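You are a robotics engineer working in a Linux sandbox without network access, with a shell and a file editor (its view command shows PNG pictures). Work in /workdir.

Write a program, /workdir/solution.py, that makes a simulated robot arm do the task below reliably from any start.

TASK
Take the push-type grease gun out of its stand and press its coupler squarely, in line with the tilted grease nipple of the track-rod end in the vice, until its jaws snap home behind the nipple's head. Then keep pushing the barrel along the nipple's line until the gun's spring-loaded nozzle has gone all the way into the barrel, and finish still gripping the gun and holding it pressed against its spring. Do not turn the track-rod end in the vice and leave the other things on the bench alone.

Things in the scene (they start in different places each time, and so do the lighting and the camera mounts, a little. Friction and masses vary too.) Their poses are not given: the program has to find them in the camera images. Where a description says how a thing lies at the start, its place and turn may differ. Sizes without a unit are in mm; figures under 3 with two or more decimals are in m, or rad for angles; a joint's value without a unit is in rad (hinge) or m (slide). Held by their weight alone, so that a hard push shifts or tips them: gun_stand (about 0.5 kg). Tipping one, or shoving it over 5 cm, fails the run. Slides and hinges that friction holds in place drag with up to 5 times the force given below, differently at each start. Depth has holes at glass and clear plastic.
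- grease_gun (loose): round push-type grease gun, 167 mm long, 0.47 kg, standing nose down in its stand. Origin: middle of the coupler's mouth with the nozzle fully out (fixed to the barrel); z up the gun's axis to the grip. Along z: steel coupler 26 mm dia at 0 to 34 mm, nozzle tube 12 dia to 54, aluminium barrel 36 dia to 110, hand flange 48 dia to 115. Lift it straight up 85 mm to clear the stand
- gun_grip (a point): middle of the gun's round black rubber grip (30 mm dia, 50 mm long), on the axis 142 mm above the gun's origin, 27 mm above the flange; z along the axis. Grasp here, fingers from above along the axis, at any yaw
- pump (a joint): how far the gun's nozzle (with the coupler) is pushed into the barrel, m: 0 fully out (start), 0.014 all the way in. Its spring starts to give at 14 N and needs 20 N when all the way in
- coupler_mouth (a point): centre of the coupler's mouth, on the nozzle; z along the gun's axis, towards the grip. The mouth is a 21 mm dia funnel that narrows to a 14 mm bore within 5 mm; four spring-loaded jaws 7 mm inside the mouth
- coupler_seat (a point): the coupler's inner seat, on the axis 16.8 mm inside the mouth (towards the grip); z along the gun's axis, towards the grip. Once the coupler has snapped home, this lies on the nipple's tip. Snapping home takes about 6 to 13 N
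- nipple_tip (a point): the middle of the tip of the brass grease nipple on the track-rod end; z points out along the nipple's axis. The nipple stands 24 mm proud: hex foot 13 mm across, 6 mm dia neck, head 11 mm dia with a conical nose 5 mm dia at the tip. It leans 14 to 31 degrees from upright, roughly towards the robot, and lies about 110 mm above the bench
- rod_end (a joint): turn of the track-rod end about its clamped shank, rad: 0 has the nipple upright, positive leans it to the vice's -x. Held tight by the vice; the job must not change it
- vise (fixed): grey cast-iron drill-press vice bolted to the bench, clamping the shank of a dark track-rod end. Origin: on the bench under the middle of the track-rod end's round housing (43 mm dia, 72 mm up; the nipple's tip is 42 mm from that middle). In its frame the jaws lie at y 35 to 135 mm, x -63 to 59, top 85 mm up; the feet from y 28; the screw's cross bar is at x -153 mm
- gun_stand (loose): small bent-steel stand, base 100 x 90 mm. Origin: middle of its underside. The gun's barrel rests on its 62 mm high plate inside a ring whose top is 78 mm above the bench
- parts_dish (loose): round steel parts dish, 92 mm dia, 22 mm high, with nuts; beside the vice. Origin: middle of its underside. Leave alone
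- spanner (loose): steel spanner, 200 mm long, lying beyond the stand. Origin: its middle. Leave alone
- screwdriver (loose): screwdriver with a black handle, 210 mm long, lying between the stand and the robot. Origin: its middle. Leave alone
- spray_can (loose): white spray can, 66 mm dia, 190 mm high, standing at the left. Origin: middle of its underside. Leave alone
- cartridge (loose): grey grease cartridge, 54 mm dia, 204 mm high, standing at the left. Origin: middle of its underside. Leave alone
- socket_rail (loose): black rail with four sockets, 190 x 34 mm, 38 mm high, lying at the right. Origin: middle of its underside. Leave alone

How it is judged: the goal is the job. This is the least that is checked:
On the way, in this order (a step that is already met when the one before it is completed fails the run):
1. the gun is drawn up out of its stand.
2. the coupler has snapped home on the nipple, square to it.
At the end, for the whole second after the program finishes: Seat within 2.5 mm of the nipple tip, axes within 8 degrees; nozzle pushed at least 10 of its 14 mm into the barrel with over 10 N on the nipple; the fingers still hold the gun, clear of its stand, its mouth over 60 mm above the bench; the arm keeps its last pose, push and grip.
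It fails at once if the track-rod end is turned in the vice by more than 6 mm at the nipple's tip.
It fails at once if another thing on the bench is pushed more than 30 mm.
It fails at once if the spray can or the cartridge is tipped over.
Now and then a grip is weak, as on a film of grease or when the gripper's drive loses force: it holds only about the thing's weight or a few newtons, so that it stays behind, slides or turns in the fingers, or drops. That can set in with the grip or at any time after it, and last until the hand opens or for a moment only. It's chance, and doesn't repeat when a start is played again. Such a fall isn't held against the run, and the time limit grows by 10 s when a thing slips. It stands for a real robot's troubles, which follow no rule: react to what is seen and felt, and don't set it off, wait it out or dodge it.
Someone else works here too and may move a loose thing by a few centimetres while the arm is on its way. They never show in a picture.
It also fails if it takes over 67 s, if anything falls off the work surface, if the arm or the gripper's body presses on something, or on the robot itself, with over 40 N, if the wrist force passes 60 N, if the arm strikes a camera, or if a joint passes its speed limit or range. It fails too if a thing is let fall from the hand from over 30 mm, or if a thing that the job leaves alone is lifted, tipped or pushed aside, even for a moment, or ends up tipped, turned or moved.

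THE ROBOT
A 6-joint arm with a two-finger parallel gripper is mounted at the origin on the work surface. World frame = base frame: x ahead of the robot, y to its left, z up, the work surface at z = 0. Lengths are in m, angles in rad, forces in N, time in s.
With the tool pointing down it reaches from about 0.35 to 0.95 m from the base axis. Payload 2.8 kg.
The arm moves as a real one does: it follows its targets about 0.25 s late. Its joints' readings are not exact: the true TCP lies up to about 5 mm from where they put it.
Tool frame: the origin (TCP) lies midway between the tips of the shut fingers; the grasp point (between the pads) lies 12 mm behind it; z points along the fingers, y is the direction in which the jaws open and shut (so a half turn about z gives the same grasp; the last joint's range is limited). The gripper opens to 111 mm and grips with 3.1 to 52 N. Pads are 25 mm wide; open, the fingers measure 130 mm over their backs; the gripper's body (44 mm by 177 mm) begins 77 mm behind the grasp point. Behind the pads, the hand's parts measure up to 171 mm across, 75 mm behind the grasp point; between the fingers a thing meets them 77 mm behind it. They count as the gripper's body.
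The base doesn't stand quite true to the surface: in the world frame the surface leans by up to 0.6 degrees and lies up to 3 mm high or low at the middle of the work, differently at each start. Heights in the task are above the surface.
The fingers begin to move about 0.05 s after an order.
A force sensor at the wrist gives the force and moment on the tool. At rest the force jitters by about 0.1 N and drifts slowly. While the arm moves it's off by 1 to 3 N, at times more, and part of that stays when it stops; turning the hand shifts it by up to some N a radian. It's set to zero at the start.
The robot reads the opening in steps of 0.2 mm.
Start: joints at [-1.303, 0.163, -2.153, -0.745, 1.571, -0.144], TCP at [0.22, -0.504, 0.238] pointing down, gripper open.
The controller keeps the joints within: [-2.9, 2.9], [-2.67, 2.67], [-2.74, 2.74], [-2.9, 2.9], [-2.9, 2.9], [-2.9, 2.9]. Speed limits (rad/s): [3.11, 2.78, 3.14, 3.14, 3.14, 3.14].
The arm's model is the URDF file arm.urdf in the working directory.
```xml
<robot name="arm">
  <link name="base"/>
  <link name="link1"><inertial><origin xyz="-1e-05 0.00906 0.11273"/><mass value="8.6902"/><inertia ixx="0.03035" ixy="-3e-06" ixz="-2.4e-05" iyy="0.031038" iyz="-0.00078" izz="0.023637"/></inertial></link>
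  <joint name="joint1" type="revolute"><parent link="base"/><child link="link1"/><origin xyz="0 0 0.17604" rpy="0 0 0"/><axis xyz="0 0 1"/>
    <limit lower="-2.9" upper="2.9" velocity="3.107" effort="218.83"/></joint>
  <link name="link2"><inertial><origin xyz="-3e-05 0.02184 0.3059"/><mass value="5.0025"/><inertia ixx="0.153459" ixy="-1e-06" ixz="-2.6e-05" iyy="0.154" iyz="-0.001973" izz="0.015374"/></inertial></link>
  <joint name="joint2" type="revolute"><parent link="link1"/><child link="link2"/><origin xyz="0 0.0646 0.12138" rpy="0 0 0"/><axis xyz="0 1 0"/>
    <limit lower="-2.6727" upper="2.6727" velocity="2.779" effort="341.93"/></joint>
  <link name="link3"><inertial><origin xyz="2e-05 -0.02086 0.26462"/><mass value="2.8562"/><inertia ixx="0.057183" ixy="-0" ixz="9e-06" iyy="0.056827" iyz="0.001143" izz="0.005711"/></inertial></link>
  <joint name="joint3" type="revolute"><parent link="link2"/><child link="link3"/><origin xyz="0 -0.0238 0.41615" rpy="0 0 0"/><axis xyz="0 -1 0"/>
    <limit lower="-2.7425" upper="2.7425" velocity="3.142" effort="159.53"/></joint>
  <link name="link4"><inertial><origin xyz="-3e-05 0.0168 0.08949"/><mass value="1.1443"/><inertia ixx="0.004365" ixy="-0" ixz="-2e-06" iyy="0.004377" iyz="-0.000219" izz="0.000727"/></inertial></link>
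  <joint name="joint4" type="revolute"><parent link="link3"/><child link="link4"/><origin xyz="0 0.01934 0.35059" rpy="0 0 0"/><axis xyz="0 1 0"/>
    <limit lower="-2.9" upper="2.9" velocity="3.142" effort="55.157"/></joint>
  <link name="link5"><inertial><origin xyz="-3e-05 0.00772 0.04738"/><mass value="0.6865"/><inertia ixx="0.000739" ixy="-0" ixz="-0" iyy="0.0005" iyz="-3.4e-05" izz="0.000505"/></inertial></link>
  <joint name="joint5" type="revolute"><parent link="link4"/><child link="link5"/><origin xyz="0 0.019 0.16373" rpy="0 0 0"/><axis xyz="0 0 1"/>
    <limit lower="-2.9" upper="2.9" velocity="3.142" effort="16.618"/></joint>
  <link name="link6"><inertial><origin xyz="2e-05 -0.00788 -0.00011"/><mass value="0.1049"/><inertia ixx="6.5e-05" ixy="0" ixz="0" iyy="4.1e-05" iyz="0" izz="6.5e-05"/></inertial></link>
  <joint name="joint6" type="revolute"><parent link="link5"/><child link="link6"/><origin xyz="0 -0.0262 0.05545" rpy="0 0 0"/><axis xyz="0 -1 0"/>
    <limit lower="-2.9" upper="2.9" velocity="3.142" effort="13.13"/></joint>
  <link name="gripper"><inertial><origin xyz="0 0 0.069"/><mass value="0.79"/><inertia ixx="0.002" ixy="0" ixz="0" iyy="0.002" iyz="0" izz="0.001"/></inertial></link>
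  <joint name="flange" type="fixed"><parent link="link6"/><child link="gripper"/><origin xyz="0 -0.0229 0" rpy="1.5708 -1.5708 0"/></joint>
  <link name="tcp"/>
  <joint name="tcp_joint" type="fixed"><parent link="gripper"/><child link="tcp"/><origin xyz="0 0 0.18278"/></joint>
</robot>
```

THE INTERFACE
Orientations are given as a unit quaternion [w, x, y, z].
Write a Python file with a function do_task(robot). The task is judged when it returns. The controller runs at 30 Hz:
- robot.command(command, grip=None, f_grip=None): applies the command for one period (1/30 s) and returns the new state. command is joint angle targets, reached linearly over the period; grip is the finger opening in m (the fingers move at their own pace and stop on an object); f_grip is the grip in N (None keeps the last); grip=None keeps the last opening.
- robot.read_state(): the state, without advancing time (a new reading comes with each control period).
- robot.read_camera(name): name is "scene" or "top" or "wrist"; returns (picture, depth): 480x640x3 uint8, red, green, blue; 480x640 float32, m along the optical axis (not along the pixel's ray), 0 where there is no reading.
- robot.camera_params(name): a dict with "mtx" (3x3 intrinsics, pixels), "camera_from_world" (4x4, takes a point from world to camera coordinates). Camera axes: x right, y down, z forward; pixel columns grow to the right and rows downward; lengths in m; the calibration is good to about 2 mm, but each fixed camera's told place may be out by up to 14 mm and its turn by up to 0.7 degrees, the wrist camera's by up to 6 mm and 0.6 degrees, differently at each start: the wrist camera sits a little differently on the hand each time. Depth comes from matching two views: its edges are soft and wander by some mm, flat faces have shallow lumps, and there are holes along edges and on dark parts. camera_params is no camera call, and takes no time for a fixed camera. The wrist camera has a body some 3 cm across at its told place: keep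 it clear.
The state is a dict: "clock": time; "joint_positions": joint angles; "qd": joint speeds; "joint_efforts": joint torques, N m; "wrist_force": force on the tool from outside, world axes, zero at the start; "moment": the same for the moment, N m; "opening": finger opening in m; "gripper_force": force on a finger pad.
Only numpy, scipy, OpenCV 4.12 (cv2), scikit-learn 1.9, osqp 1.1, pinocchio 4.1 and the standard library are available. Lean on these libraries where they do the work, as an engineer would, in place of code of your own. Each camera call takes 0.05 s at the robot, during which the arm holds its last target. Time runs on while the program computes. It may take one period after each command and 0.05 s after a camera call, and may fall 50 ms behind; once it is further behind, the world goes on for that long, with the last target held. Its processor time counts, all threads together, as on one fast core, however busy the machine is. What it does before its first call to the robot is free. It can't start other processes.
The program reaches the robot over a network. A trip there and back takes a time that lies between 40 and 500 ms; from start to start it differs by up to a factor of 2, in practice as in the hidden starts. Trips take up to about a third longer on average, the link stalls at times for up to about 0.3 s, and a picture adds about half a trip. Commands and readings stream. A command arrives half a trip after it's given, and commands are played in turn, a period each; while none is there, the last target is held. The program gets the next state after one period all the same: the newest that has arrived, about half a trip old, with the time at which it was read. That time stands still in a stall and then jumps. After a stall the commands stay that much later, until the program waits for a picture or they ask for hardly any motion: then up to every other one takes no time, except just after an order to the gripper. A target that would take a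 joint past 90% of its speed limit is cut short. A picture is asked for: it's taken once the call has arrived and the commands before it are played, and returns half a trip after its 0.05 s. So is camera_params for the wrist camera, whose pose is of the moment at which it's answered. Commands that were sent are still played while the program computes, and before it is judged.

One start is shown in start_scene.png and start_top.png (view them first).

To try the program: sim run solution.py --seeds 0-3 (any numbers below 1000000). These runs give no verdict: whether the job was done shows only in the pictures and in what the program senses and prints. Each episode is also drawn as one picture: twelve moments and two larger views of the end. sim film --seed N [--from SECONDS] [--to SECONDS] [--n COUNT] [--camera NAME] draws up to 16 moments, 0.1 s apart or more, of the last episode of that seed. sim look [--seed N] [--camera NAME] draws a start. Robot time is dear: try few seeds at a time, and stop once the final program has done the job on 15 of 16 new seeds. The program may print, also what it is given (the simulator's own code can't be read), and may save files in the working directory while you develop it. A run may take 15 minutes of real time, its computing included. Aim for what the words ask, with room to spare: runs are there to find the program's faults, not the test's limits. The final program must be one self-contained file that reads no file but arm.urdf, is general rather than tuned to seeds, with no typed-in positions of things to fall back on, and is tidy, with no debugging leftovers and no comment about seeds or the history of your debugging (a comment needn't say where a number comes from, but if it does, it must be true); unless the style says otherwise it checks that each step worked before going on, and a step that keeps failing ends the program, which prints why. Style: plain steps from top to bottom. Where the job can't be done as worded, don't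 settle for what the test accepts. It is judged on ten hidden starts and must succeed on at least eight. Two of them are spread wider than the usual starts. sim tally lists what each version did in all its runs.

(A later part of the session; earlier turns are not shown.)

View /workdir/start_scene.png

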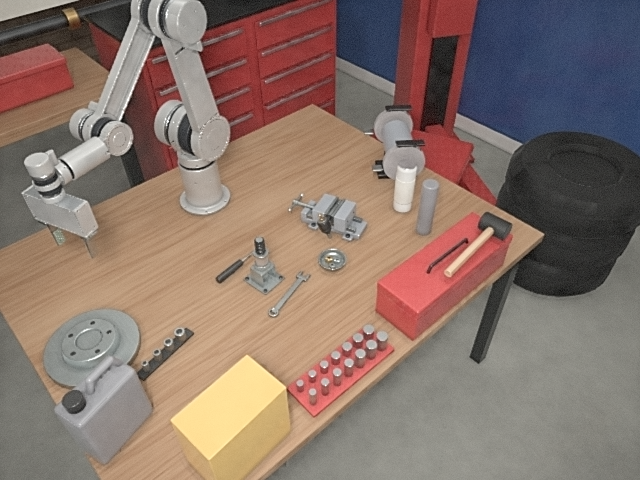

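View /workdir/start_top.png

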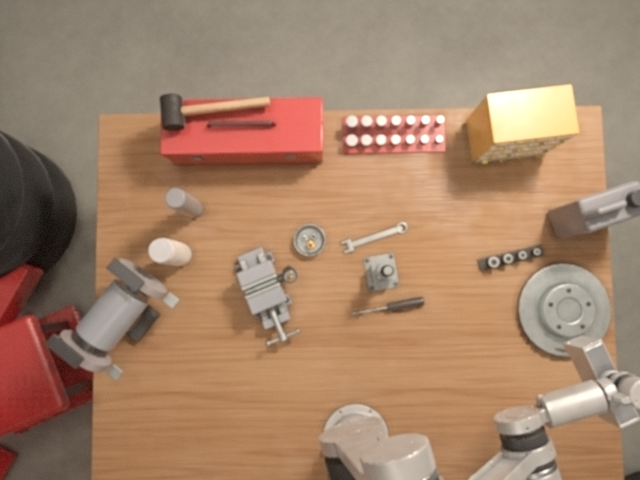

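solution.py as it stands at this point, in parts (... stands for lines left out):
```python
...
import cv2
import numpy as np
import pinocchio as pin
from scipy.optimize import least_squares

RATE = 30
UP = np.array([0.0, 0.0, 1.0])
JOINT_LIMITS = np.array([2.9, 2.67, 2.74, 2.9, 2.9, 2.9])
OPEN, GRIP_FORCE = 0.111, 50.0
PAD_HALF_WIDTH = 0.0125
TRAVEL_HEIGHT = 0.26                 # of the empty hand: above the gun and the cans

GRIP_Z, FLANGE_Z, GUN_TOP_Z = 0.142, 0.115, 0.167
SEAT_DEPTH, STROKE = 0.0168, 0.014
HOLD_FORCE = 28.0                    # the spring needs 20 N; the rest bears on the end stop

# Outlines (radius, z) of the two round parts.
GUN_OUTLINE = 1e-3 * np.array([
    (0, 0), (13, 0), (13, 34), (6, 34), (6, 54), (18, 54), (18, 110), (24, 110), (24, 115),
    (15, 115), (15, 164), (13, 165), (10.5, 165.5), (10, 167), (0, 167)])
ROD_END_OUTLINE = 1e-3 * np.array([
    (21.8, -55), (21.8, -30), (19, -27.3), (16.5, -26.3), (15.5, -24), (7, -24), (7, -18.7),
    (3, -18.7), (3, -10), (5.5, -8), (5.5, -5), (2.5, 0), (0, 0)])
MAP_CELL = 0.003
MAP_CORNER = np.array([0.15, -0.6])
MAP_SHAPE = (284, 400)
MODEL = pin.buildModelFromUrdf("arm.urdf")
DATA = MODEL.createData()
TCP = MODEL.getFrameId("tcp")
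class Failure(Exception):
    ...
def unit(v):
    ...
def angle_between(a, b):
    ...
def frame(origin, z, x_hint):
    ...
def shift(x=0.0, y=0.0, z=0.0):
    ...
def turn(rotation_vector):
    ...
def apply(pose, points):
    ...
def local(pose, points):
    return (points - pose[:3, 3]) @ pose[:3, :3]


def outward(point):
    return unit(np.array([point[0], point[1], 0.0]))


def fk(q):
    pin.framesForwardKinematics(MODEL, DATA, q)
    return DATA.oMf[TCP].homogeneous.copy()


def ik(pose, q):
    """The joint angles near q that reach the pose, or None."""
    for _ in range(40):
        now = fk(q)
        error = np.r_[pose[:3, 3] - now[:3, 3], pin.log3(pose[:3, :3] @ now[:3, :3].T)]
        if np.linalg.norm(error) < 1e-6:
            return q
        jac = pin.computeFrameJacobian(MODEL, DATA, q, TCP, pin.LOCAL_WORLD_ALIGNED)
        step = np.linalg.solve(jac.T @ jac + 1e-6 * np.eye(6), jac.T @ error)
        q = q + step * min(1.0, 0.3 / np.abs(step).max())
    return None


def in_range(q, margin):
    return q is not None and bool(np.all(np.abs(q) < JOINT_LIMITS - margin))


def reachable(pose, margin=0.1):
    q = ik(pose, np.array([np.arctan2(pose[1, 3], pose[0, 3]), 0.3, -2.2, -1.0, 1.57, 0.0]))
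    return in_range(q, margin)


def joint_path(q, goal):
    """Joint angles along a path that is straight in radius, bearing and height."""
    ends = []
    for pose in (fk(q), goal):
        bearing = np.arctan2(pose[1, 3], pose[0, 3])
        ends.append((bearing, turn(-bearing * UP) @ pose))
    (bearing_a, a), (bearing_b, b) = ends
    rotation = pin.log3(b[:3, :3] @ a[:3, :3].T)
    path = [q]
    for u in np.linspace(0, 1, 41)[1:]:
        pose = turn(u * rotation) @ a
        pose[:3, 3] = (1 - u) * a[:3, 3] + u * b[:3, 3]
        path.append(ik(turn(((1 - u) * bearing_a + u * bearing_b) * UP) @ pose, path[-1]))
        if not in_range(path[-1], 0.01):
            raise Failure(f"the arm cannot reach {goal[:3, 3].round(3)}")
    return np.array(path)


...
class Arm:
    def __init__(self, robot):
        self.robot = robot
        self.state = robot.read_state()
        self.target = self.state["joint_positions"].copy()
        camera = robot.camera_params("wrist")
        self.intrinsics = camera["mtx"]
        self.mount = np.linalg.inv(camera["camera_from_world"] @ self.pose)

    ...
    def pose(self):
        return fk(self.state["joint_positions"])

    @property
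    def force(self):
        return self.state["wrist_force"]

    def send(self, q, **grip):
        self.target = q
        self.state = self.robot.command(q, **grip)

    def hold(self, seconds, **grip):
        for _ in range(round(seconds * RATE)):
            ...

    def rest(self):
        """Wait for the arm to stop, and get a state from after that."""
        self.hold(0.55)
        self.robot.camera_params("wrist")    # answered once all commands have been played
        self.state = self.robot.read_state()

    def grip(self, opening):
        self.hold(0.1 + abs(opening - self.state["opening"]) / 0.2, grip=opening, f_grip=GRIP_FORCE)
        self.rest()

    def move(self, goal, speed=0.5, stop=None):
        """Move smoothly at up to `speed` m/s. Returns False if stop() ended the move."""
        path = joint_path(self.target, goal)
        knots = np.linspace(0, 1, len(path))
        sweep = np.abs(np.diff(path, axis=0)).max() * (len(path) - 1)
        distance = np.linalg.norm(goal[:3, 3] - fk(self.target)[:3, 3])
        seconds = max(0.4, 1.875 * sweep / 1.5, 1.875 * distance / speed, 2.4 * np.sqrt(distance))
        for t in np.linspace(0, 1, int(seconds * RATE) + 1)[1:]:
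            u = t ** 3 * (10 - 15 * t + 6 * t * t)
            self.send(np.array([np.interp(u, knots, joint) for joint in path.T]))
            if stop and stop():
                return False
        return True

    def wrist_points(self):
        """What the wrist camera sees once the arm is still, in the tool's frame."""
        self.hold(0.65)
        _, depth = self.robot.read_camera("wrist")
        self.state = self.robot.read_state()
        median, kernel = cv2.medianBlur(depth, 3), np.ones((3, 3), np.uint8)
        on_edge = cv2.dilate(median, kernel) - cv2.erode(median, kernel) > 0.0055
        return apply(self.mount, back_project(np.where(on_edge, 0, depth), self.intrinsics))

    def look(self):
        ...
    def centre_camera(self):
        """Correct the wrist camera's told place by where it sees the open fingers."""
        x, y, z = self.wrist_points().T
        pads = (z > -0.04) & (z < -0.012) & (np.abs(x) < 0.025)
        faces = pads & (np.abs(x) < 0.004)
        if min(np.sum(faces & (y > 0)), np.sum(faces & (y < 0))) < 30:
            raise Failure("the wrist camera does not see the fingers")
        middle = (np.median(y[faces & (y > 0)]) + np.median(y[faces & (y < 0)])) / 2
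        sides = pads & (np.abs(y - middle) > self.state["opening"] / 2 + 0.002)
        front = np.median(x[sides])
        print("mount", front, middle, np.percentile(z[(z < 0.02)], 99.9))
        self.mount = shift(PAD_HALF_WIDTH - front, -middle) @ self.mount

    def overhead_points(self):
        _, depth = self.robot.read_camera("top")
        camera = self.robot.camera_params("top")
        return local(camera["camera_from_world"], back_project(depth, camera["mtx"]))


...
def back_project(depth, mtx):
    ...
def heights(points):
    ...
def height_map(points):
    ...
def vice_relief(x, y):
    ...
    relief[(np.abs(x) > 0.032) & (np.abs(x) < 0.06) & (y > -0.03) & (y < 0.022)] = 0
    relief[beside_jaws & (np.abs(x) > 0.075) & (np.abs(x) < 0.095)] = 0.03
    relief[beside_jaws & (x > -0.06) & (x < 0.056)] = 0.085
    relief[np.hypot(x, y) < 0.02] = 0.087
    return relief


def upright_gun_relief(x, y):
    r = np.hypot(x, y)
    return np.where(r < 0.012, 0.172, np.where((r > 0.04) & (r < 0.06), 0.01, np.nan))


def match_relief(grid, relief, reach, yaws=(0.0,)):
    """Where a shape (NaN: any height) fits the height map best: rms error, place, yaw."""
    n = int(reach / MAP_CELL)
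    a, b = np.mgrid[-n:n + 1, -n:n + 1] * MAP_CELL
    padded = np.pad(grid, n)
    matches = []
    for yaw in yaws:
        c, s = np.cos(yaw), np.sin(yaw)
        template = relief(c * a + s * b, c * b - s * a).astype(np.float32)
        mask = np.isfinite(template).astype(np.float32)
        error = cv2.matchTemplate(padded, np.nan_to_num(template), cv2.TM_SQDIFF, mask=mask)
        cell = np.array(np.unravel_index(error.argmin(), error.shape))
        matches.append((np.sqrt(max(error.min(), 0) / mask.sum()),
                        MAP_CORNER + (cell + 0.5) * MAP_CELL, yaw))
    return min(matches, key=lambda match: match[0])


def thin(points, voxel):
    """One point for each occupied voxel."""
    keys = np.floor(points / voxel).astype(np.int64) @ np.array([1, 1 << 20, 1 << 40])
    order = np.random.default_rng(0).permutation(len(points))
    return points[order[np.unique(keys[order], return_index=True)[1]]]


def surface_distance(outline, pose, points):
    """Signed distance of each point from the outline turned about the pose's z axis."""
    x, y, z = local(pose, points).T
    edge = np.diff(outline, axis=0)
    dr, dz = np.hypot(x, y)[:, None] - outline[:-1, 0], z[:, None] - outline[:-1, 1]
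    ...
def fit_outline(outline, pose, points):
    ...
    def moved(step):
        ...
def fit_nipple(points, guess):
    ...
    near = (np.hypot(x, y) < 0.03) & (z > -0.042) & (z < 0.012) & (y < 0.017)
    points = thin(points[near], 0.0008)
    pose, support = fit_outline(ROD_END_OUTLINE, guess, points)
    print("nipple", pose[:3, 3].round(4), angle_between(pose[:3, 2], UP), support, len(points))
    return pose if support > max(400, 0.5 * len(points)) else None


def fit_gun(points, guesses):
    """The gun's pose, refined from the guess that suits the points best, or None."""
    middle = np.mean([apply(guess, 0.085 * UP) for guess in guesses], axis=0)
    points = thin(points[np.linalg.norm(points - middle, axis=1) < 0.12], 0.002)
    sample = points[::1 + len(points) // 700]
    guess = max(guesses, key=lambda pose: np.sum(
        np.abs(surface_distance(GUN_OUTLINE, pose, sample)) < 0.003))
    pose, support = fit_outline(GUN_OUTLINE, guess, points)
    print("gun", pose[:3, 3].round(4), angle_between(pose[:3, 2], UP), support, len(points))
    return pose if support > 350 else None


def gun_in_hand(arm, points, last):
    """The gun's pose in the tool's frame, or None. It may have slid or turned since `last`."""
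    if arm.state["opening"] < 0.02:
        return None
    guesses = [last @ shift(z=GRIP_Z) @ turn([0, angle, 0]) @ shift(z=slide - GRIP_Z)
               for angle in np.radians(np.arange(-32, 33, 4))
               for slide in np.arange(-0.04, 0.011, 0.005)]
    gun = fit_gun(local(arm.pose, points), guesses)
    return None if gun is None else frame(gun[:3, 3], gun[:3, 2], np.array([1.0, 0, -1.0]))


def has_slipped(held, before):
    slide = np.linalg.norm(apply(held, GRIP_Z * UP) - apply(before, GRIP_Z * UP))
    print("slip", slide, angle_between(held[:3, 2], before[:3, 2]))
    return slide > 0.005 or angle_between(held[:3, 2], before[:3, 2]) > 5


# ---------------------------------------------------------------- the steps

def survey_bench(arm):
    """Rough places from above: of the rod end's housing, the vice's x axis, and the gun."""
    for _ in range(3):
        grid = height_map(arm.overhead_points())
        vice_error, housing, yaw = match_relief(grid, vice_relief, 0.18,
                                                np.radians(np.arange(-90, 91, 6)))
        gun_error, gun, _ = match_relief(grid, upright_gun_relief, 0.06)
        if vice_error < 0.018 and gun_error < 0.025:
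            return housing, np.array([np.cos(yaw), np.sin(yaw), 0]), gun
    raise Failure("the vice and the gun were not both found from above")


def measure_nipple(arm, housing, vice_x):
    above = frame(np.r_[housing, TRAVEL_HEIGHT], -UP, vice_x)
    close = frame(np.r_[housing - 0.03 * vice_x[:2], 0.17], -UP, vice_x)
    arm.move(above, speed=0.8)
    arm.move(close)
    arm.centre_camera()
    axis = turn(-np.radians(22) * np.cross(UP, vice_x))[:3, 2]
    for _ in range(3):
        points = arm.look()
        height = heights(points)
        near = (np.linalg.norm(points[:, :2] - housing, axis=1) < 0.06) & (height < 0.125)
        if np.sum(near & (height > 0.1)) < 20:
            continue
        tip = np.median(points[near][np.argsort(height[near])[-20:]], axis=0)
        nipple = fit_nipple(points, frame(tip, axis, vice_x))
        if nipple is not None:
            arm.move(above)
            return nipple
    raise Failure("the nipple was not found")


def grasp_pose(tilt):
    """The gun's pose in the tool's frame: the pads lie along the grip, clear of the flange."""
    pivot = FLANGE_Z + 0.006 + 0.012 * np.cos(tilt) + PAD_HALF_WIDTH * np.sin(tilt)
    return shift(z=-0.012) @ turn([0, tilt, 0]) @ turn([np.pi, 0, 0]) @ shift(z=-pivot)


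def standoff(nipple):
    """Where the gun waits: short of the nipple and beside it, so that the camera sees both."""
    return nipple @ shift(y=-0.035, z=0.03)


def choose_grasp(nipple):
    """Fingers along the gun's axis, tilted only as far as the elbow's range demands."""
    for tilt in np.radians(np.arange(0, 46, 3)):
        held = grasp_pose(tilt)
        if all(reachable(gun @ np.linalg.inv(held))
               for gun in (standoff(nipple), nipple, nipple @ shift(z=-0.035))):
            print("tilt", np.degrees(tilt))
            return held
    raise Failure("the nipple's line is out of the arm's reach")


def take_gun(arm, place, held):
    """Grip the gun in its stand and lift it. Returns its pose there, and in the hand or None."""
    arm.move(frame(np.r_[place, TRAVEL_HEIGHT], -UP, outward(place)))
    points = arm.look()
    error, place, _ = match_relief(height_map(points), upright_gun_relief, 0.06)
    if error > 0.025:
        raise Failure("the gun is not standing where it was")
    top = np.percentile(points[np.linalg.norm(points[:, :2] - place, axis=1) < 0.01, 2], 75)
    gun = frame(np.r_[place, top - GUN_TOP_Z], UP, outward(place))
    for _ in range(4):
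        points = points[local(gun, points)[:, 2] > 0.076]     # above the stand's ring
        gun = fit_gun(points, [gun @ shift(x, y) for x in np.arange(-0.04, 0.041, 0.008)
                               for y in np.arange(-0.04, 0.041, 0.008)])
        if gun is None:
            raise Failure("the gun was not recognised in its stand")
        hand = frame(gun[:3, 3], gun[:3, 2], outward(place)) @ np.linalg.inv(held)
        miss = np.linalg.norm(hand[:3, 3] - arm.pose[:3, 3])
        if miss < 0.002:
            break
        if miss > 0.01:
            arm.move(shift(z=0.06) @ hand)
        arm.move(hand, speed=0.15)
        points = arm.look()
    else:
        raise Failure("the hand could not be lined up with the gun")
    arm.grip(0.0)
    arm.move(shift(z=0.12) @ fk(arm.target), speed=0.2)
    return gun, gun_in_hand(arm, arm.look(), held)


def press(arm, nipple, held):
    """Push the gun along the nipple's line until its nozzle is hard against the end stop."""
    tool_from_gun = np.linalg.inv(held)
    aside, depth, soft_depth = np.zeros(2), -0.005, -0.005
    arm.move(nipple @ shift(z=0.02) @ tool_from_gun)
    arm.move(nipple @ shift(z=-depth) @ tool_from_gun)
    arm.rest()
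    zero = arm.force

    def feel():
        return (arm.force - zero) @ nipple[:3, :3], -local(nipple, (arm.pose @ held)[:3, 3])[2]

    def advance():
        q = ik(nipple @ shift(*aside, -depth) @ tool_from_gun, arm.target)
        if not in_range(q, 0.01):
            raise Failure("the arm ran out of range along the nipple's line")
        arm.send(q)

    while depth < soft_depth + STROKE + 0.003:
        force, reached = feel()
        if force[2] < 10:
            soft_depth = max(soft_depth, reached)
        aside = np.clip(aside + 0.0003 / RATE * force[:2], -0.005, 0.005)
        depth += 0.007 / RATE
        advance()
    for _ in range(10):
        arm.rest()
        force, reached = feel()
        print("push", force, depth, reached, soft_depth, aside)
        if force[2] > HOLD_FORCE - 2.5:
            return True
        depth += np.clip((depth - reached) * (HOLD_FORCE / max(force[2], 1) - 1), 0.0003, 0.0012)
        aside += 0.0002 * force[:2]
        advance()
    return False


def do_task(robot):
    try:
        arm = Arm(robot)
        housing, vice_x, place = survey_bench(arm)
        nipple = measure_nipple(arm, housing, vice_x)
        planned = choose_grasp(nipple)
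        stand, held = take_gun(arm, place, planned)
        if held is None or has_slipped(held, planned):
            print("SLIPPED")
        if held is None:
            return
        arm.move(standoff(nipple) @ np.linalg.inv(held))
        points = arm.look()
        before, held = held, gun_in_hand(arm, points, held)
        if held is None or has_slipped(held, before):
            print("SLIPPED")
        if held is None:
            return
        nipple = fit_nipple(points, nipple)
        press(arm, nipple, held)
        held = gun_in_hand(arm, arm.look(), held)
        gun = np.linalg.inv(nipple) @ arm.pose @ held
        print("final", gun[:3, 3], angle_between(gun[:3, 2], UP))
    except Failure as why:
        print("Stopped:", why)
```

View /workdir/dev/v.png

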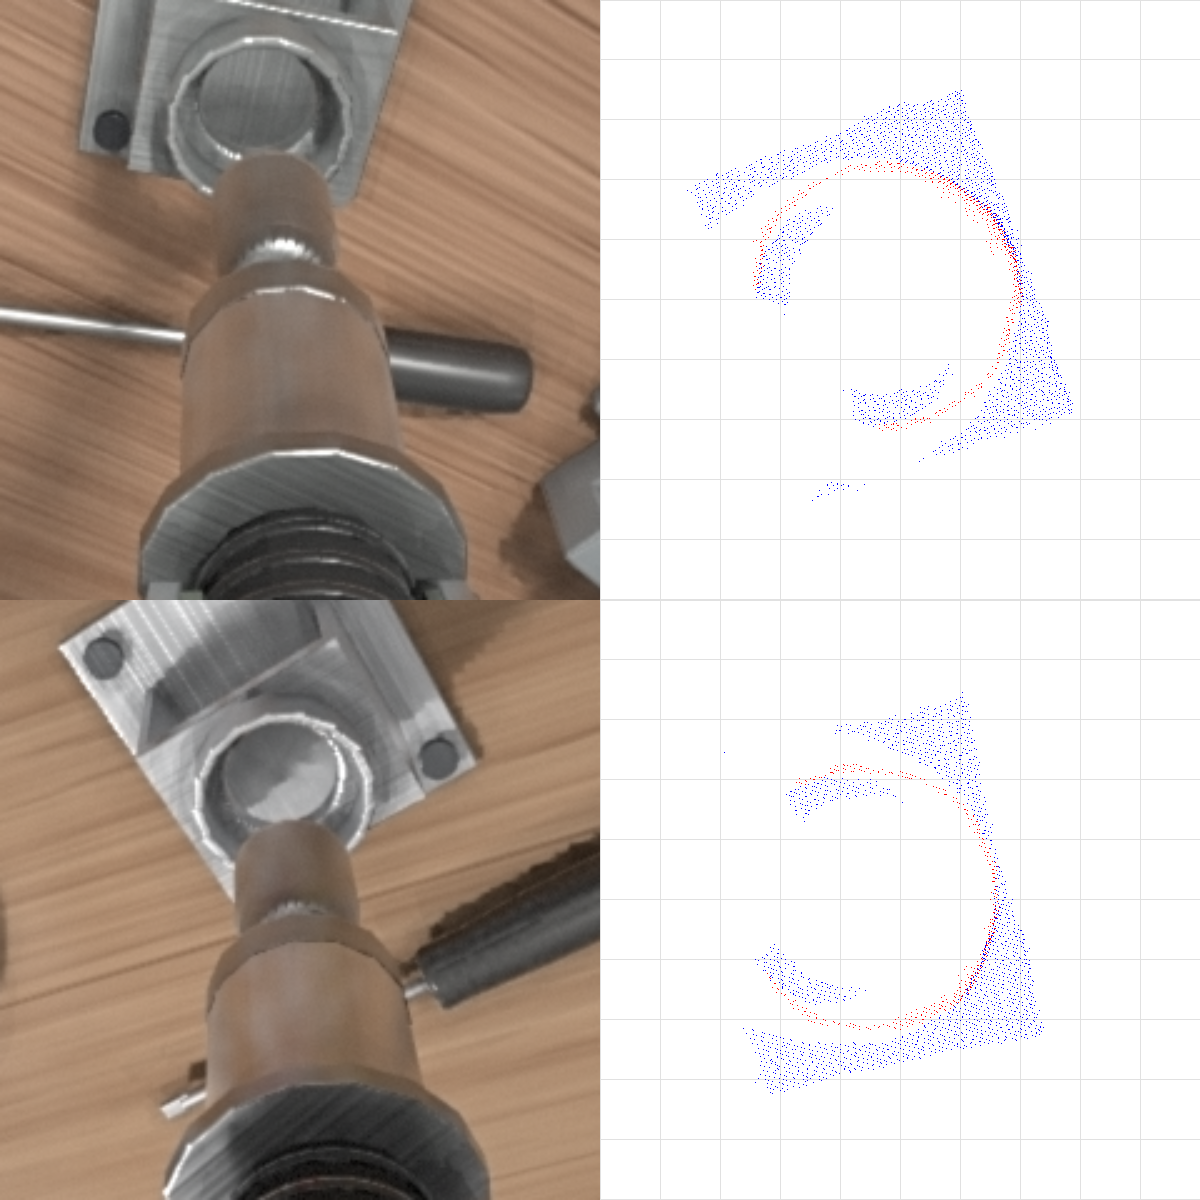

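```bash
cd /workdir/dev; cat > a8.py <<'E'
import sys,pickle,glob; sys.path.insert(0,'..')
from solution import *
np.set_printoptions(precision=1,suppress=True,linewidth=150)
def rel2(x,y):
    r=np.hypot(x,y); return np.select([r<0.011,(r>0.021)&(r<0.026),(r>0.048)&(r<0.052)],[0.172,0.105,0.01],np.nan)
for f in sorted(glob.glob('r_*.pkl')):
    d=pickle.load(open(f,'rb')); n,im,dp,s=d['pics'][0]; c=d['top']; G=height_map(local(c['camera_from_world'],back_project(dp,c['mtx'])))
    out=[]
    mount=np.linalg.inv(d['wrist']['camera_from_world']@fk(d['wq']['joint_positions']))
    def wp(i):
        n,im,dp,s=d['pics'][i]; md,k=cv2.medianBlur(dp,3),np.ones((3,3),'u1'); return apply(mount,back_project(np.where(cv2.dilate(md,k)-cv2.erode(md,k)>.0055,0,dp),d['wrist']['mtx'])),s
    P,s=wp(3); W=height_map(apply(fk(s['joint_positions']),P[P[:,2]>.01]))
    for g in (G,W):
      for rel in (upright_gun_relief,rel2):
        e,p,_=match_relief(g,rel,.06); g2=g.copy(); i,j=((p-MAP_CORNER)/MAP_CELL).astype(int); g2[i-12:i+12,j-12:j+12]=0
        out+=[e,match_relief(g2,rel,.06)[0]]
    P,s=wp(1); x,y,z=P.T; pads=(z>-.04)&(z<-.012)&(abs(x)<.025); fa=pads&(abs(x)<.004); mid=(np.median(y[fa&(y>0)])+np.median(y[fa&(y<0)]))/2
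    w=abs(y-mid)-s['opening']/2; k=(w>.001)&(w<.0025)&(abs(x)<.005)&(z>-.062)&(z<-.038)
    print(f,np.array(out)*1e3,np.array([np.median(z[k]),np.percentile(z[z<.02],99.9),np.median(z[k])-np.percentile(z[z<.02],99.9)])*1e3,k.sum())
E
python a8.py
```

```text
r_119684.pkl [ 7.5 12.4 13.3 46.   7.3 34.8 29.7 78.8] [-51.3  -0.7 -50.6] 1299
r_40288.pkl [ 7.6 13.8 12.3 43.6  6.9 37.3 30.8 78.6] [-53.8  -7.6 -46.2] 862
r_45358.pkl [ 7.7 12.6 17.  49.   7.1 31.8 29.2 44.4] [-54.8  -5.8 -49. ] 1178
r_52803.pkl [ 7.7 22.8 21.4 44.2  7.9 24.4 32.5 66.2] [-53.9  -4.4 -49.5] 995
r_60986.pkl [ 7.9 16.3 10.8 45.7  7.2 24.  26.5 56.5] [-50.4  -3.3 -47.2] 872
r_64088.pkl [ 8.9 13.9 19.1 44.9  7.2 32.7 33.1 73.5] [-48.1  -0.8 -47.3] 864
r_64828.pkl [ 9.1 18.2 21.4 41.1  7.2 21.8 32.9 60.4] [-50.8  -3.9 -46.8] 832
r_66077.pkl [ 7.8 18.4 12.5 45.1  7.1 24.2 29.6 48.3] [-51.6  -4.4 -47.2] 856
r_77119.pkl [ 7.8 32.7 19.  47.6  7.1 25.3 30.8 67.5] [-53.2  -5.  -48.2] 1052
r_79878.pkl [ 8.8 14.9 18.7 48.1  6.9 33.7 32.9 73.9] [-47.1   1.6 -48.6] 817
r_87198.pkl [ 7.6 29.  10.3 47.7  6.9 33.8 28.2 74.1] [-52.   -0.9 -51.1] 1251
r_97557.pkl [ 7.9 32.7 24.6 47.9  7.4 33.8 31.7 74.3] [-54.   -2.1 -51.9] 1373
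```

```bash
cd /workdir; python - <<'E'
s=open('solution.py').read()
def rep(a,b):
    global s
    assert s.count(a)==1,(s.count(a),a)
    s=s.replace(a,b)
def between(a,b,new):
    global s
    i=s.index(a); j=s.index(b,i) if b else len(s); s=s[:i]+new+s[j:]

rep('''OPEN, GRIP_FORCE = 0.111, 50.0
PAD_HALF_WIDTH = 0.0125
TRAVEL_HEIGHT = 0.26                 # of the empty hand: above the gun and the cans
''','''OPEN, GRIP_FORCE = 0.111, 50.0
PAD_HALF_WIDTH, PAD_LENGTH = 0.0125, 0.0515
TRAVEL_HEIGHT = 0.26                 # of the fingertips: above the gun and the cans
''')
between('def reachable(','def joint_path','''def reachable(pose):
    """Whether the arm reaches the pose, elbow up, with room left in every joint."""
    elbow_up = np.array([np.arctan2(pose[1, 3], pose[0, 3]), 0.3, -2.2, -1.0, 1.57, 0.0])
    return in_range(ik(pose, elbow_up), 0.1)


''')
rep('''"""Joint angles along a path that is straight in radius, bearing and height."""''',
    '''"""Joint angles along a path that is straight in radius, bearing and height, or None."""''')
rep('''            raise Failure(f"the arm cannot reach {goal[:3, 3].round(3)}")
    return np.array(path)''','''            return None
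    return np.array(path)''')
rep('''def fk(q):''','''def hover(place):
    return frame(np.r_[place[:2], TRAVEL_HEIGHT], -UP, outward(place))


def fk(q):''')
rep('''        self.target = self.state["joint_positions"].copy()
''','''        self.target = self.state["joint_positions"].copy()
        self.home = self.pose
''')
rep('''    def send(self''','''    @property
    def is_empty(self):
        """Whether the fingers have shut on nothing."""
        return self.state["opening"] < 0.02

    def send(self''')
between('    def grip(self','    def wrist_points','''    def grip(self, opening):
        seconds = 0.1 + abs(opening - self.state["opening"]) / 0.2
        self.hold(seconds, grip=opening, f_grip=GRIP_FORCE)
        self.rest()

    def move(self, goal, speed=0.5):
        """Move smoothly to a pose, at up to `speed` m/s."""
        path = joint_path(self.target, goal)
        if path is None:
            raise Failure(f"the arm cannot reach {goal[:3, 3].round(3)}")
        knots = np.linspace(0, 1, len(path))
        sweep = np.abs(np.diff(path, axis=0)).max() * (len(path) - 1)
        distance = np.linalg.norm(goal[:3, 3] - fk(self.target)[:3, 3])
        seconds = max(0.4, 1.25 * sweep, 1.875 * distance / speed, 2.4 * np.sqrt(distance))
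        for t in np.linspace(0, 1, int(seconds * RATE) + 1)[1:]:
            u = t ** 3 * (10 - 15 * t + 6 * t * t)
            self.send(np.array([np.interp(u, knots, joint) for joint in path.T]))

''')
between('        sides = pads','    def overhead_points','''        behind_face = np.abs(y - middle) - self.state["opening"] / 2
        front = np.median(x[pads & (behind_face > 0.002)])
        pad_ends = ((behind_face > 0.001) & (behind_face < 0.0025) & (np.abs(x) < 0.005)
                    & (np.abs(z + PAD_LENGTH) < 0.012))
        error = np.array([front - PAD_HALF_WIDTH, middle, np.median(z[pad_ends]) + PAD_LENGTH])
        print("mount", error)
        self.mount = shift(*-error) @ self.mount

''')
between('def upright_gun_relief','def thin','''def upright_gun_relief(x, y):
    r = np.hypot(x, y)
    return np.select([r < 0.011, np.abs(r - 0.0235) < 0.0025, np.abs(r - 0.05) < 0.002],
                     [0.172, 0.105, 0.01], np.nan)


def lying_gun_footprint(x, y):
    return np.select([(np.abs(x) < 0.08) & (np.abs(y) < 0.012), np.abs(np.abs(y) - 0.036) < 0.006],
                     [1.0, 0.0], np.nan)


def match_relief(grid, relief, reach, yaws=(0.0,)):
    """Where a shape (NaN: any height) fits a map best: rms error, place and yaw."""
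    n = int(reach / MAP_CELL)
    a, b = np.mgrid[-n:n + 1, -n:n + 1] * MAP_CELL
    padded = np.pad(grid.astype(np.float32), n)
    matches = []
    for yaw in yaws:
        c, s = np.cos(yaw), np.sin(yaw)
        template = relief(c * a + s * b, c * b - s * a).astype(np.float32)
        mask = np.isfinite(template).astype(np.float32)
        error = cv2.matchTemplate(padded, np.nan_to_num(template), cv2.TM_SQDIFF, mask=mask)
        cell = np.array(np.unravel_index(error.argmin(), error.shape))
        matches.append((np.sqrt(max(error.min(), 0) / mask.sum()),
                        MAP_CORNER + (cell + 0.5) * MAP_CELL, yaw))
    return min(matches, key=lambda match: match[0])


''')
between('def fit_gun(',None,'''def fit_gun(points, guesses):
    """The gun's pose, refined from the guess that suits the points best, or None."""
    middle = np.mean([apply(guess, GUN_TOP_Z / 2 * UP) for guess in guesses], axis=0)
    points = thin(points[np.linalg.norm(points - middle, axis=1) < 0.12], 0.002)
    sample = points[::1 + len(points) // 600]
    guess = max(guesses, key=lambda pose: np.sum(
        np.abs(surface_distance(GUN_OUTLINE, pose, sample)) < 0.003))
    pose, support = fit_outline(GUN_OUTLINE, guess, points)
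    print("gun", pose[:3, 3].round(4), angle_between(pose[:3, 2], UP), support, len(points))
    return pose if support > 350 else None


def is_upright(gun):
    return angle_between(gun[:3, 2], UP) < 6


def fit_free_gun(points, guesses):
    """The pose of the gun in its stand or on the bench, or None."""
    floor = 0.084 if is_upright(guesses[0]) else 0.006      # leaves out the stand, or the bench
    gun = fit_gun(points[heights(points) > floor], guesses)
    if gun is not None and is_upright(gun):
        return frame(apply(gun, GRIP_Z * UP) - GRIP_Z * UP, UP, gun[:3, 0])
    return gun


def fit_held_gun(arm, points, last):
    """The gun's pose in the tool's frame, or None. It may have slid or turned since `last`."""
    if arm.is_empty:
        return None
    guesses = [last @ shift(z=GRIP_Z) @ turn([0, angle, 0]) @ shift(z=slide - GRIP_Z)
               for angle in np.radians(np.arange(-60, 61, 4))
               for slide in np.arange(-0.04, 0.021, 0.005)]
    gun = fit_gun(local(arm.pose, points), guesses)
    return None if gun is None else frame(gun[:3, 3], gun[:3, 2], np.cross(gun[:3, 2], [0, 1, 0]))


def slip(held, before):
    """How far the gun has slid (m) and turned (degrees) in the fingers."""
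    slide = abs(local(held, np.zeros(3))[2] - local(before, np.zeros(3))[2])
    print("slip", slide, angle_between(held[:3, 2], before[:3, 2]))
    return slide, angle_between(held[:3, 2], before[:3, 2])


# ---------------------------------------------------------------- planning the grasp

def grasp(tilt):
    """The gun's pose in the tool's frame, with the pads along the grip just above the flange."""
    pivot = FLANGE_Z + 0.005 + 0.012 * np.cos(tilt) + PAD_HALF_WIDTH * np.sin(tilt)
    return shift(z=-0.012) @ turn([0, tilt, 0]) @ turn([np.pi, 0, 0]) @ shift(z=-pivot)


def hand_for(gun, held):
    return gun @ np.linalg.inv(held)


def standoff(nipple):
    """Where the gun waits: short of the nipple and beside it, so that the camera sees both."""
    return nipple @ shift(y=-0.035, z=0.03)


def suits_nipple(held, nipple):
    return all(reachable(hand_for(gun, held))
               for gun in (standoff(nipple), nipple @ shift(z=0.02), nipple @ shift(z=-0.04)))


def hand_is_clear(arm, hand, opening, obstacles):
    """Whether the fingers, the gripper's body and the camera can come in along the tool's z."""
    x, y, z = local(hand, obstacles).T
    fingers = (np.abs(x) < 0.016) & (np.abs(np.abs(y) - opening / 2 - 0.005) < 0.009) & (z < 0.003)
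    body = (np.abs(x) < 0.032) & (np.abs(y) < 0.098) & (z < -0.078)
    camera_x, camera_y, camera_z = arm.mount[:3, 3]
    camera = (np.hypot(x - camera_x, y - camera_y) < 0.035) & (z < camera_z + 0.035)
    return np.sum(fingers | body | camera) < 5


def plan_grasp(arm, gun, points, nipple):
    """The gun's pose turned to face the hand, the grasp and the opening to come in with.

    The fingers go along the gun's axis. They are tilted from it only as far as is needed to keep
    the elbow in range at the nipple, or to get at a gun that has fallen over.
    """
    obstacles = thin(points[np.abs(surface_distance(GUN_OUTLINE, gun, points)) > 0.006], 0.003)
    if is_upright(gun):
        facing, opening, tilts = outward(gun[:3, 3]), OPEN, np.arange(0, 46, 3)
        turns = (0, 25, -25, 50, -50, 75, -75)
    else:
        facing, opening, tilts = UP, 0.055, np.arange(50, 101, 10)
        turns = (0, 15, -15, 30, -30)
    for held in map(grasp, np.radians(tilts)):
        if not suits_nipple(held, nipple):
            continue
        for angle in np.radians(turns):
            turned = frame(gun[:3, 3], gun[:3, 2], facing) @ turn(angle * UP)
            hand = hand_for(turned, held)
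            if not hand_is_clear(arm, hand, opening, obstacles):
                continue
            path = joint_path(arm.target, hand @ shift(z=-APPROACH))
            path = None if path is None else joint_path(path[-1], hand)
            if path is not None and wrist_height(path[-1]) > 0.15:
                print("grasp", angle_between(held[:3, 2], -UP), np.degrees(angle), path[-1])
                return turned, held, opening
    raise Failure("there is no clear grasp of the gun that also reaches the nipple")


# ---------------------------------------------------------------- the steps

def survey_bench(arm):
    """From above: a height map, the rod end's rough place, the vice's x axis, the gun's place."""
    for _ in range(3):
        bench = height_map(arm.overhead_points())
        vice_error, housing, yaw = match_relief(bench, vice_relief, 0.18,
                                                np.radians(np.arange(-90, 91, 6)))
        gun_error, place, _ = match_relief(bench, upright_gun_relief, 0.054)
        if vice_error < 0.018 and gun_error < 0.037:
            return bench, housing, np.array([np.cos(yaw), np.sin(yaw), 0]), place
    raise Failure("the vice and the gun were not both found from above")


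def measure_nipple(arm, housing, vice_x):
    above = frame(np.r_[housing, TRAVEL_HEIGHT], -UP, vice_x)
    arm.move(above, speed=0.8)
    arm.move(frame(np.r_[housing - 0.02 * vice_x[:2], 0.17], -UP, vice_x))
    arm.centre_camera()
    usual_axis = turn(-np.radians(22) * np.cross(UP, vice_x))[:3, 2]
    for _ in range(3):
        points = arm.look()
        height = heights(points)
        near = (np.linalg.norm(points[:, :2] - housing, axis=1) < 0.06) & (height < 0.125)
        if np.sum(near & (height > 0.1)) < 20:
            continue
        tip = np.median(points[near][np.argsort(height[near])[-20:]], axis=0)
        nipple = fit_nipple(points, frame(tip, usual_axis, vice_x))
        if nipple is not None:
            arm.move(above)
            return nipple
    raise Failure("the nipple was not found")


def find_upright_gun(arm, place):
    """Look down on a place. Returns the pose of the gun standing there, or None, and the view."""
    arm.move(hover(place))
    points = arm.look()
    around = np.linalg.norm(points[:, :2] - place, axis=1) < 0.13
    error, place, _ = match_relief(height_map(points[around]), upright_gun_relief, 0.054)
    cap = points[np.linalg.norm(points[:, :2] - place, axis=1) < 0.01]
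    print("upright", error)
    if error > 0.045 or len(cap) == 0:
        return None, points
    guess = frame(np.r_[place, np.percentile(cap[:, 2], 75) - GUN_TOP_Z], UP, outward(place))
    return fit_free_gun(points, [guess]), points


def find_fallen_gun(arm, bench, overhead_error):
    """Find the gun by what has changed on the bench. Returns its pose and the wrist's view."""
    arm.move(arm.home, speed=0.9)
    arm.hold(0.5)
    now = height_map(arm.overhead_points())
    error, place, _ = match_relief(now, upright_gun_relief, 0.054)
    if error < 0.037:
        return find_upright_gun(arm, place - overhead_error)
    _, place, yaw = match_relief(now - bench > 0.012, lying_gun_footprint, 0.095,
                                 np.radians(np.arange(0, 180, 8)))
    place = place - overhead_error
    print("fallen", _, place, np.degrees(yaw))
    arm.move(hover(place), speed=0.9)
    points = arm.look()
    barrel = points[np.linalg.norm(points[:, :2] - place, axis=1) < 0.015]
    if len(barrel) == 0:
        return None, points
    middle = np.r_[place, np.percentile(barrel[:, 2], 85) - 0.018]
    lying = frame(middle, np.array([np.cos(yaw), np.sin(yaw), 0]), UP)
    guesses = [lying @ shift(y=across, z=along) @ turn([swing, 0, 0]) @ turn([0, pitch, 0])
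               @ shift(z=-GUN_TOP_Z / 2)
               for across in np.arange(-0.012, 0.013, 0.006)
               for along in np.arange(-0.016, 0.017, 0.008)
               for swing in np.radians([-8, 0, 8, 172, 180, 188])
               for pitch in np.radians([-8, 5, 18, 32])]
    return fit_free_gun(points, guesses), points


def take_gun(arm, gun, held, opening):
    """Line the hand up with the gun, grip it and lift it. Returns where the gun was, or None."""
    arm.send(arm.target, grip=opening)
    offsets = np.arange(-0.04, 0.041, 0.008)
    for _ in range(4):
        hand = hand_for(gun, held)
        if np.linalg.norm(hand[:3, 3] - arm.pose[:3, 3]) > 0.01:
            arm.move(hand @ shift(z=-APPROACH))
        arm.move(hand, speed=0.15)
        gun = fit_free_gun(arm.look(), [shift(x, y) @ gun for x in offsets for y in offsets])
        if gun is None:
            arm.move(hand @ shift(z=-APPROACH))
            return None
        if np.linalg.norm(hand_for(gun, held)[:3, 3] - arm.pose[:3, 3]) < 0.002:
            break
    else:
        raise Failure("the hand could not be lined up with the gun")
    arm.grip(0.0)
    if is_upright(gun):
        arm.move(shift(z=LIFT) @ hand, speed=0.2)
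    else:
        arm.move(shift(z=0.15) @ hand, speed=0.25)
        arm.move(hover(hand[:3, 3]))
    return gun


def put_back(arm, stand, held):
    """Lower the gun into its stand, from above it, so that it can be let go."""
    arm.move(hand_for(shift(z=0.085) @ stand, held))
    held = fit_held_gun(arm, arm.look(), held)
    if held is None:
        return
    arm.move(hand_for(shift(z=0.058) @ stand, held), speed=0.1)
    arm.rest()
    zero = arm.force
    arm.move(hand_for(shift(z=0.046) @ stand, held), speed=0.05)    # through the plate's hole
    arm.rest()
    print("putback", arm.force - zero)
    if (arm.force - zero)[2] > 8:
        raise Failure("the gun will not go back into its stand")
    arm.move(hand_for(shift(z=0.003) @ stand, held), speed=0.08)
    arm.rest()


def push(arm, nipple, held, zero, depth, spring_depth):
    """Push the gun along the nipple's line until its nozzle is hard against the end stop.

    Depths say how far the gun's origin is past the nipple's tip. `spring_depth` is the last one
    at which the nozzle was still fully out, so the end stop is at least a stroke beyond it.
    """
    aside = np.zeros(2)

    def feel():
        return (arm.force - zero) @ nipple[:3, :3], -local(nipple, (arm.pose @ held)[:3, 3])[2]

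    def advance():
        q = ik(hand_for(nipple @ shift(*aside, -depth), held), arm.target)
        if not in_range(q, 0.01):
            raise Failure("the arm ran out of range along the nipple's line")
        arm.send(q)

    # Steadily through the snap and the stroke, giving way to sideways forces.
    loaded_at = arm.state["clock"]
    while depth < spring_depth + STROKE + 0.001:
        force, reached = feel()
        if force[2] > 10:
            loaded_at = arm.state["clock"]
        elif arm.state["clock"] > loaded_at + 0.15:
            spring_depth = max(spring_depth, reached)
        missed_mouth = force[2] > 12 and spring_depth < 0.004
        if missed_mouth or arm.is_empty or np.linalg.norm(force[:2]) > 15 or reached > 0.075:
            print("abort", force, reached, spring_depth)
            return False
        if force[2] > HOLD_FORCE:
            break
        aside = np.clip(aside + 0.0003 / RATE * force[:2], -0.005, 0.005)
        depth += 0.007 / RATE
        advance()

    # Onto the stop in small steps, sized by how far the arm gives under the present force.
    for _ in range(15):
        arm.rest()
        force, reached = feel()
        print("push", force, depth, reached, spring_depth, aside)
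        if HOLD_FORCE - 2.5 < force[2] < HOLD_FORCE + 6:
            return True
        if arm.is_empty:
            return False
        step = (depth - reached) * (HOLD_FORCE / max(force[2], 10) - 1)
        if force[2] < HOLD_FORCE:
            step = np.clip(step + max(0, spring_depth + STROKE - reached), 0.0004, 0.0015)
        depth += step
        advance()
    return False


def couple(arm, nipple, held):
    """Snap the coupler on and push the nozzle home. True once sight and feel both confirm it."""
    depth = spring_depth = -0.004
    arm.move(hand_for(nipple @ shift(z=0.02), held))
    arm.move(hand_for(nipple @ shift(z=-depth), held))
    arm.rest()
    zero = arm.force
    for _ in range(3):
        if not push(arm, nipple, held, zero, depth, spring_depth):
            return False
        held = fit_held_gun(arm, arm.look(), held)
        if held is None:
            return False
        gun = np.linalg.inv(nipple) @ arm.pose @ held
        depth, lean = -gun[2, 3], angle_between(gun[:3, 2], UP)
        force = (arm.force - zero) @ nipple[:3, 2]
        print("final", gun[:3, 3], lean)
        if np.linalg.norm(gun[:2, 3]) > 0.008 or abs(depth - SEAT_DEPTH - STROKE) > 0.01:
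            return False
        if lean < 4 and depth > SEAT_DEPTH + STROKE - 0.003 and force > HOLD_FORCE - 4:
            print(f"Done: nozzle home, {force:.0f} N on the nipple, {lean:.1f} degrees off its line.")
            return True
        depth, spring_depth = min(depth, SEAT_DEPTH + STROKE) - 0.006, min(depth - STROKE, SEAT_DEPTH)
        arm.move(hand_for(nipple @ shift(z=-depth), held), speed=0.03)
    return False


def carry_and_couple(arm, nipple, held, stand):
    """Bring the gun to the nipple and press it home. False if it has to be taken up afresh."""
    for _ in range(3):
        arm.move(hand_for(standoff(nipple), held))
        points = arm.look()
        before, held = held, fit_held_gun(arm, points, held)
        if held is None:
            return False
        if slip(held, before)[1] > 5 and stand is not None:
            print("The gun turned in the fingers: taking it back to its stand.")
            arm.move(hand_for(shift(z=LIFT + 0.03) @ stand, before))
            held = fit_held_gun(arm, arm.look(), held)
            if held is not None:
                put_back(arm, stand, held)
            return False
        seen = fit_nipple(points, nipple)       # out of view if the hand is tilted far
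        if couple(arm, nipple if seen is None else seen, held):
            return True
        print("The coupler did not go home: backing off.")
        arm.move(shift(*0.06 * nipple[:3, 2]) @ fk(arm.target), speed=0.05)
    raise Failure("the coupler would not go home on the nipple")


def do_job(arm):
    bench, housing, vice_x, place = survey_bench(arm)
    nipple = measure_nipple(arm, housing, vice_x)
    overhead_error = housing - apply(nipple, -0.042 * UP)[:2]
    place = place - overhead_error

    for _ in range(4):
        gun, points = find_upright_gun(arm, place)
        if gun is None:
            gun, points = find_fallen_gun(arm, bench, overhead_error)
        if gun is None:
            continue

        gun, planned, opening = plan_grasp(arm, gun, points, nipple)
        gun = take_gun(arm, gun, planned, opening)
        held = None if gun is None else fit_held_gun(arm, arm.look(), planned)

        if held is None:
            print("The gun did not come up with the hand.")
        else:
            stand = gun if is_upright(gun) else None
            slide, turned = slip(held, planned)
            if stand is not None and (slide > 0.003 or turned > 5):
                print("The gun slipped as it was lifted: putting it back.")
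                put_back(arm, stand, held)
            elif carry_and_couple(arm, nipple, held, stand):
                return

        arm.grip(OPEN)
        arm.move(shift(z=max(0, TRAVEL_HEIGHT - arm.pose[2, 3])) @ fk(arm.target))
    raise Failure("the gun could not be brought to the nipple in four tries")


def do_task(robot):
    try:
        do_job(Arm(robot))
    except Failure as why:
        print("Stopped:", why)
''')
rep('''def ik(pose, q):''','''def wrist_height(q):
    pin.forwardKinematics(MODEL, DATA, q)
    return min(DATA.oMi[joint].translation[2] for joint in (4, 5, 6))


def ik(pose, q):''')
rep('''
GRIP_Z, FLANGE_Z''','''APPROACH, LIFT = 0.07, 0.115

GRIP_Z, FLANGE_Z''')
open('solution.py','w').write(s)
E
cat solution.py dev/rec.txt > dev/run.py; sim run dev/run.py --seeds 12-15 | grep -v drawn
```

```text
seed 12: ran (33.57 s, 0.95 s of it while the program computed)
  peaks (forces smoothed over 0.04 s; joint_speed as a share of its limit): {'wrist_N': 26.32, 'joint_speed': 0.37}
  printed:
      4.8 mount [ 0.003  -0.0001 -0.0032]
      6.1 nipple [ 0.4424 -0.2695  0.1094] 27.7485 3465 3796
     10.4 upright 0.0256
     10.4 gun [0.4211 0.2937 0.0053] 0.3207 705 839
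     10.4 grasp 12.0 0.0 [ 0.4677  0.3464 -2.1935 -0.7617  1.5414 -0.1388]
     13.5 gun [0.4222 0.2926 0.0052] 0.4795 1729 1851
     17.7 gun [0.0277 0.0004 0.1191] 168.3409 1670 1869
     17.7 slip 0.0003 0.4709
     21.4 gun [0.0272 0.0005 0.1192] 168.5729 1722 1901
     21.4 slip 0.0 0.2382
     21.4 nipple [ 0.4416 -0.2689  0.1089] 28.4317 1906 2278
     29.5 push [-1.022   1.1035 23.8768] 0.0322 0.0313 0.017 [0.0004 0.0001]
     30.5 push [-1.897   1.7945 29.5569] 0.0326 0.0314 0.017 [0.0004 0.0001]
     31.9 gun [0.0269 0.0002 0.1191] 168.6311 1695 5423
     31.9 final [ 0.0001  0.0007 -0.0313] 0.0982
     31.9 Done: nozzle home, 30 N on the nipple, 0.1 degrees off its line.
     31.9 tag 84976
seed 13: ran (30.07 s, 1.16 s of it while the program computed)
  peaks (forces smoothed over 0.04 s; joint_speed as a share of its limit): {'wrist_N': 26.7, 'joint_speed': 0.4}
  printed:
      4.5 mount [ 0.0013  0.0033 -0.0041]
      5.7 nipple [ 0.4109 -0.1422  0.1061] 29.303 3285 3663
      9.1 upright 0.0278
      9.1 gun [0.4752 0.2447 0.0059] 0.6418 620 859
      9.1 grasp 33.0 0.0 [ 0.3514  0.4817 -1.7685 -0.1069  1.5049 -0.1018]
     12.5 gun [0.4736 0.2427 0.0059] 0.6844 1747 1980
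     16.4 gun [ 0.0729 -0.0006  0.1032] 147.2072 2089 2445
     16.4 slip 0.0006 0.3433
     19.3 gun [ 0.0723 -0.0007  0.1036] 147.5034 2082 2448
     19.3 slip 0.0 0.2969
     19.3 nipple [ 0.4107 -0.1414  0.1064] 29.8044 2392 2853
     27.3 push [-1.607   1.0291 28.353 ] 0.0329 0.0321 0.0177 [-0.0005  0.0007]
     28.5 gun [ 0.0704 -0.0005  0.1046] 148.4313 2057 6334
     28.5 final [-0.0005 -0.0002 -0.032 ] 0.728
     28.5 Done: nozzle home, 30 N on the nipple, 0.7 degrees off its line.
     28.5 tag 100104
seed 14: ran (31.31 s, 0.97 s of it while the program computed)
  peaks (forces smoothed over 0.04 s; joint_speed as a share of its limit): {'wrist_N': 26.42, 'joint_speed': 0.38}
  printed:
      4.5 mount [-0.0014  0.0018 -0.001 ]
      5.7 nipple [ 0.4739 -0.1518  0.1087] 23.0012 3249 3612
      9.1 upright 0.0303
      9.1 gun [0.4845 0.2515 0.0047] 1.1661 665 833
      9.1 grasp 3.0 0.0 [ 0.3372  0.4129 -2.2448 -1.0351  1.5633 -0.143 ]
     12.0 gun [0.4815 0.2492 0.0049] 0.1836 1520 1675
     15.9 gun [0.006  0.0009 0.1206] 177.1408 1466 1605
     15.9 slip 0.0001 0.5659
     18.9 gun [0.0056 0.0009 0.1205] 177.2676 1458 1642
     18.9 slip 0.0002 0.1269
     18.9 nipple [ 0.4735 -0.1511  0.1088] 23.8261 1772 2103
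     26.8 push [-0.9045  1.2469 20.7496] 0.0322 0.0303 0.017 [-0.0005  0.0009]
     27.7 push [-1.6563  2.7437 25.1507] 0.0334 0.0314 0.017 [-0.0005  0.0009]
     28.6 push [-1.9668  4.4856 30.203 ] 0.0338 0.0315 0.017 [-0.0005  0.0009]
     29.8 gun [0.0044 0.0007 0.1206] 177.7733 1435 4902
     29.8 final [ 0.0008 -0.0017 -0.0315] 0.4627
     29.8 Done: nozzle home, 30 N on the nipple, 0.5 degrees off its line.
     29.8 tag 89846
seed 15: ran (30.76 s, 1.13 s of it while the program computed)
  peaks (forces smoothed over 0.04 s; joint_speed as a share of its limit): {'wrist_N': 24.62, 'joint_speed': 0.43}
  printed:
      4.9 mount [ 0.0018 -0.0053 -0.0019]
      6.0 nipple [0.5567 0.1856 0.1058] 29.2178 3382 3701
      9.3 upright 0.0305
      9.3 gun [ 0.5153 -0.1195  0.0031] 0.5955 648 804
      9.3 grasp 0.0 0.0 [-0.3806  0.4159 -2.327  -1.1722  1.5708 -0.1501]
     12.2 gun [ 0.5145 -0.1196  0.0032] 1.2008 1407 1494
     16.0 gun [-0.0008 -0.0021  0.1192] 178.7564 1248 1405
     16.0 slip 0.0008 1.2436
     18.6 gun [-0.0012 -0.0018  0.1193] 178.7 1259 1445
     18.6 slip 0.0001 0.2085
     18.6 nipple [0.5552 0.1875 0.1044] 29.3562 1803 2160
     26.3 push [-0.9559 -1.5786 20.9561] 0.0317 0.0297 0.0166 [ 0.0002 -0.0012]
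     27.2 push [-1.0416 -2.32   24.1384] 0.0332 0.0309 0.0166 [ 0.0002 -0.0012]
     28.1 push [-1.4223 -3.3661 28.0169] 0.0336 0.031 0.0166 [ 0.0002 -0.0012]
     29.2 gun [-0.003  -0.0015  0.1193] 177.9646 1141 4730
     29.2 final [ 0.0009  0.0006 -0.0311] 0.5144
     29.2 Done: nozzle home, 28 N on the nipple, 0.5 degrees off its line.
     29.2 tag 85679
4 run
```

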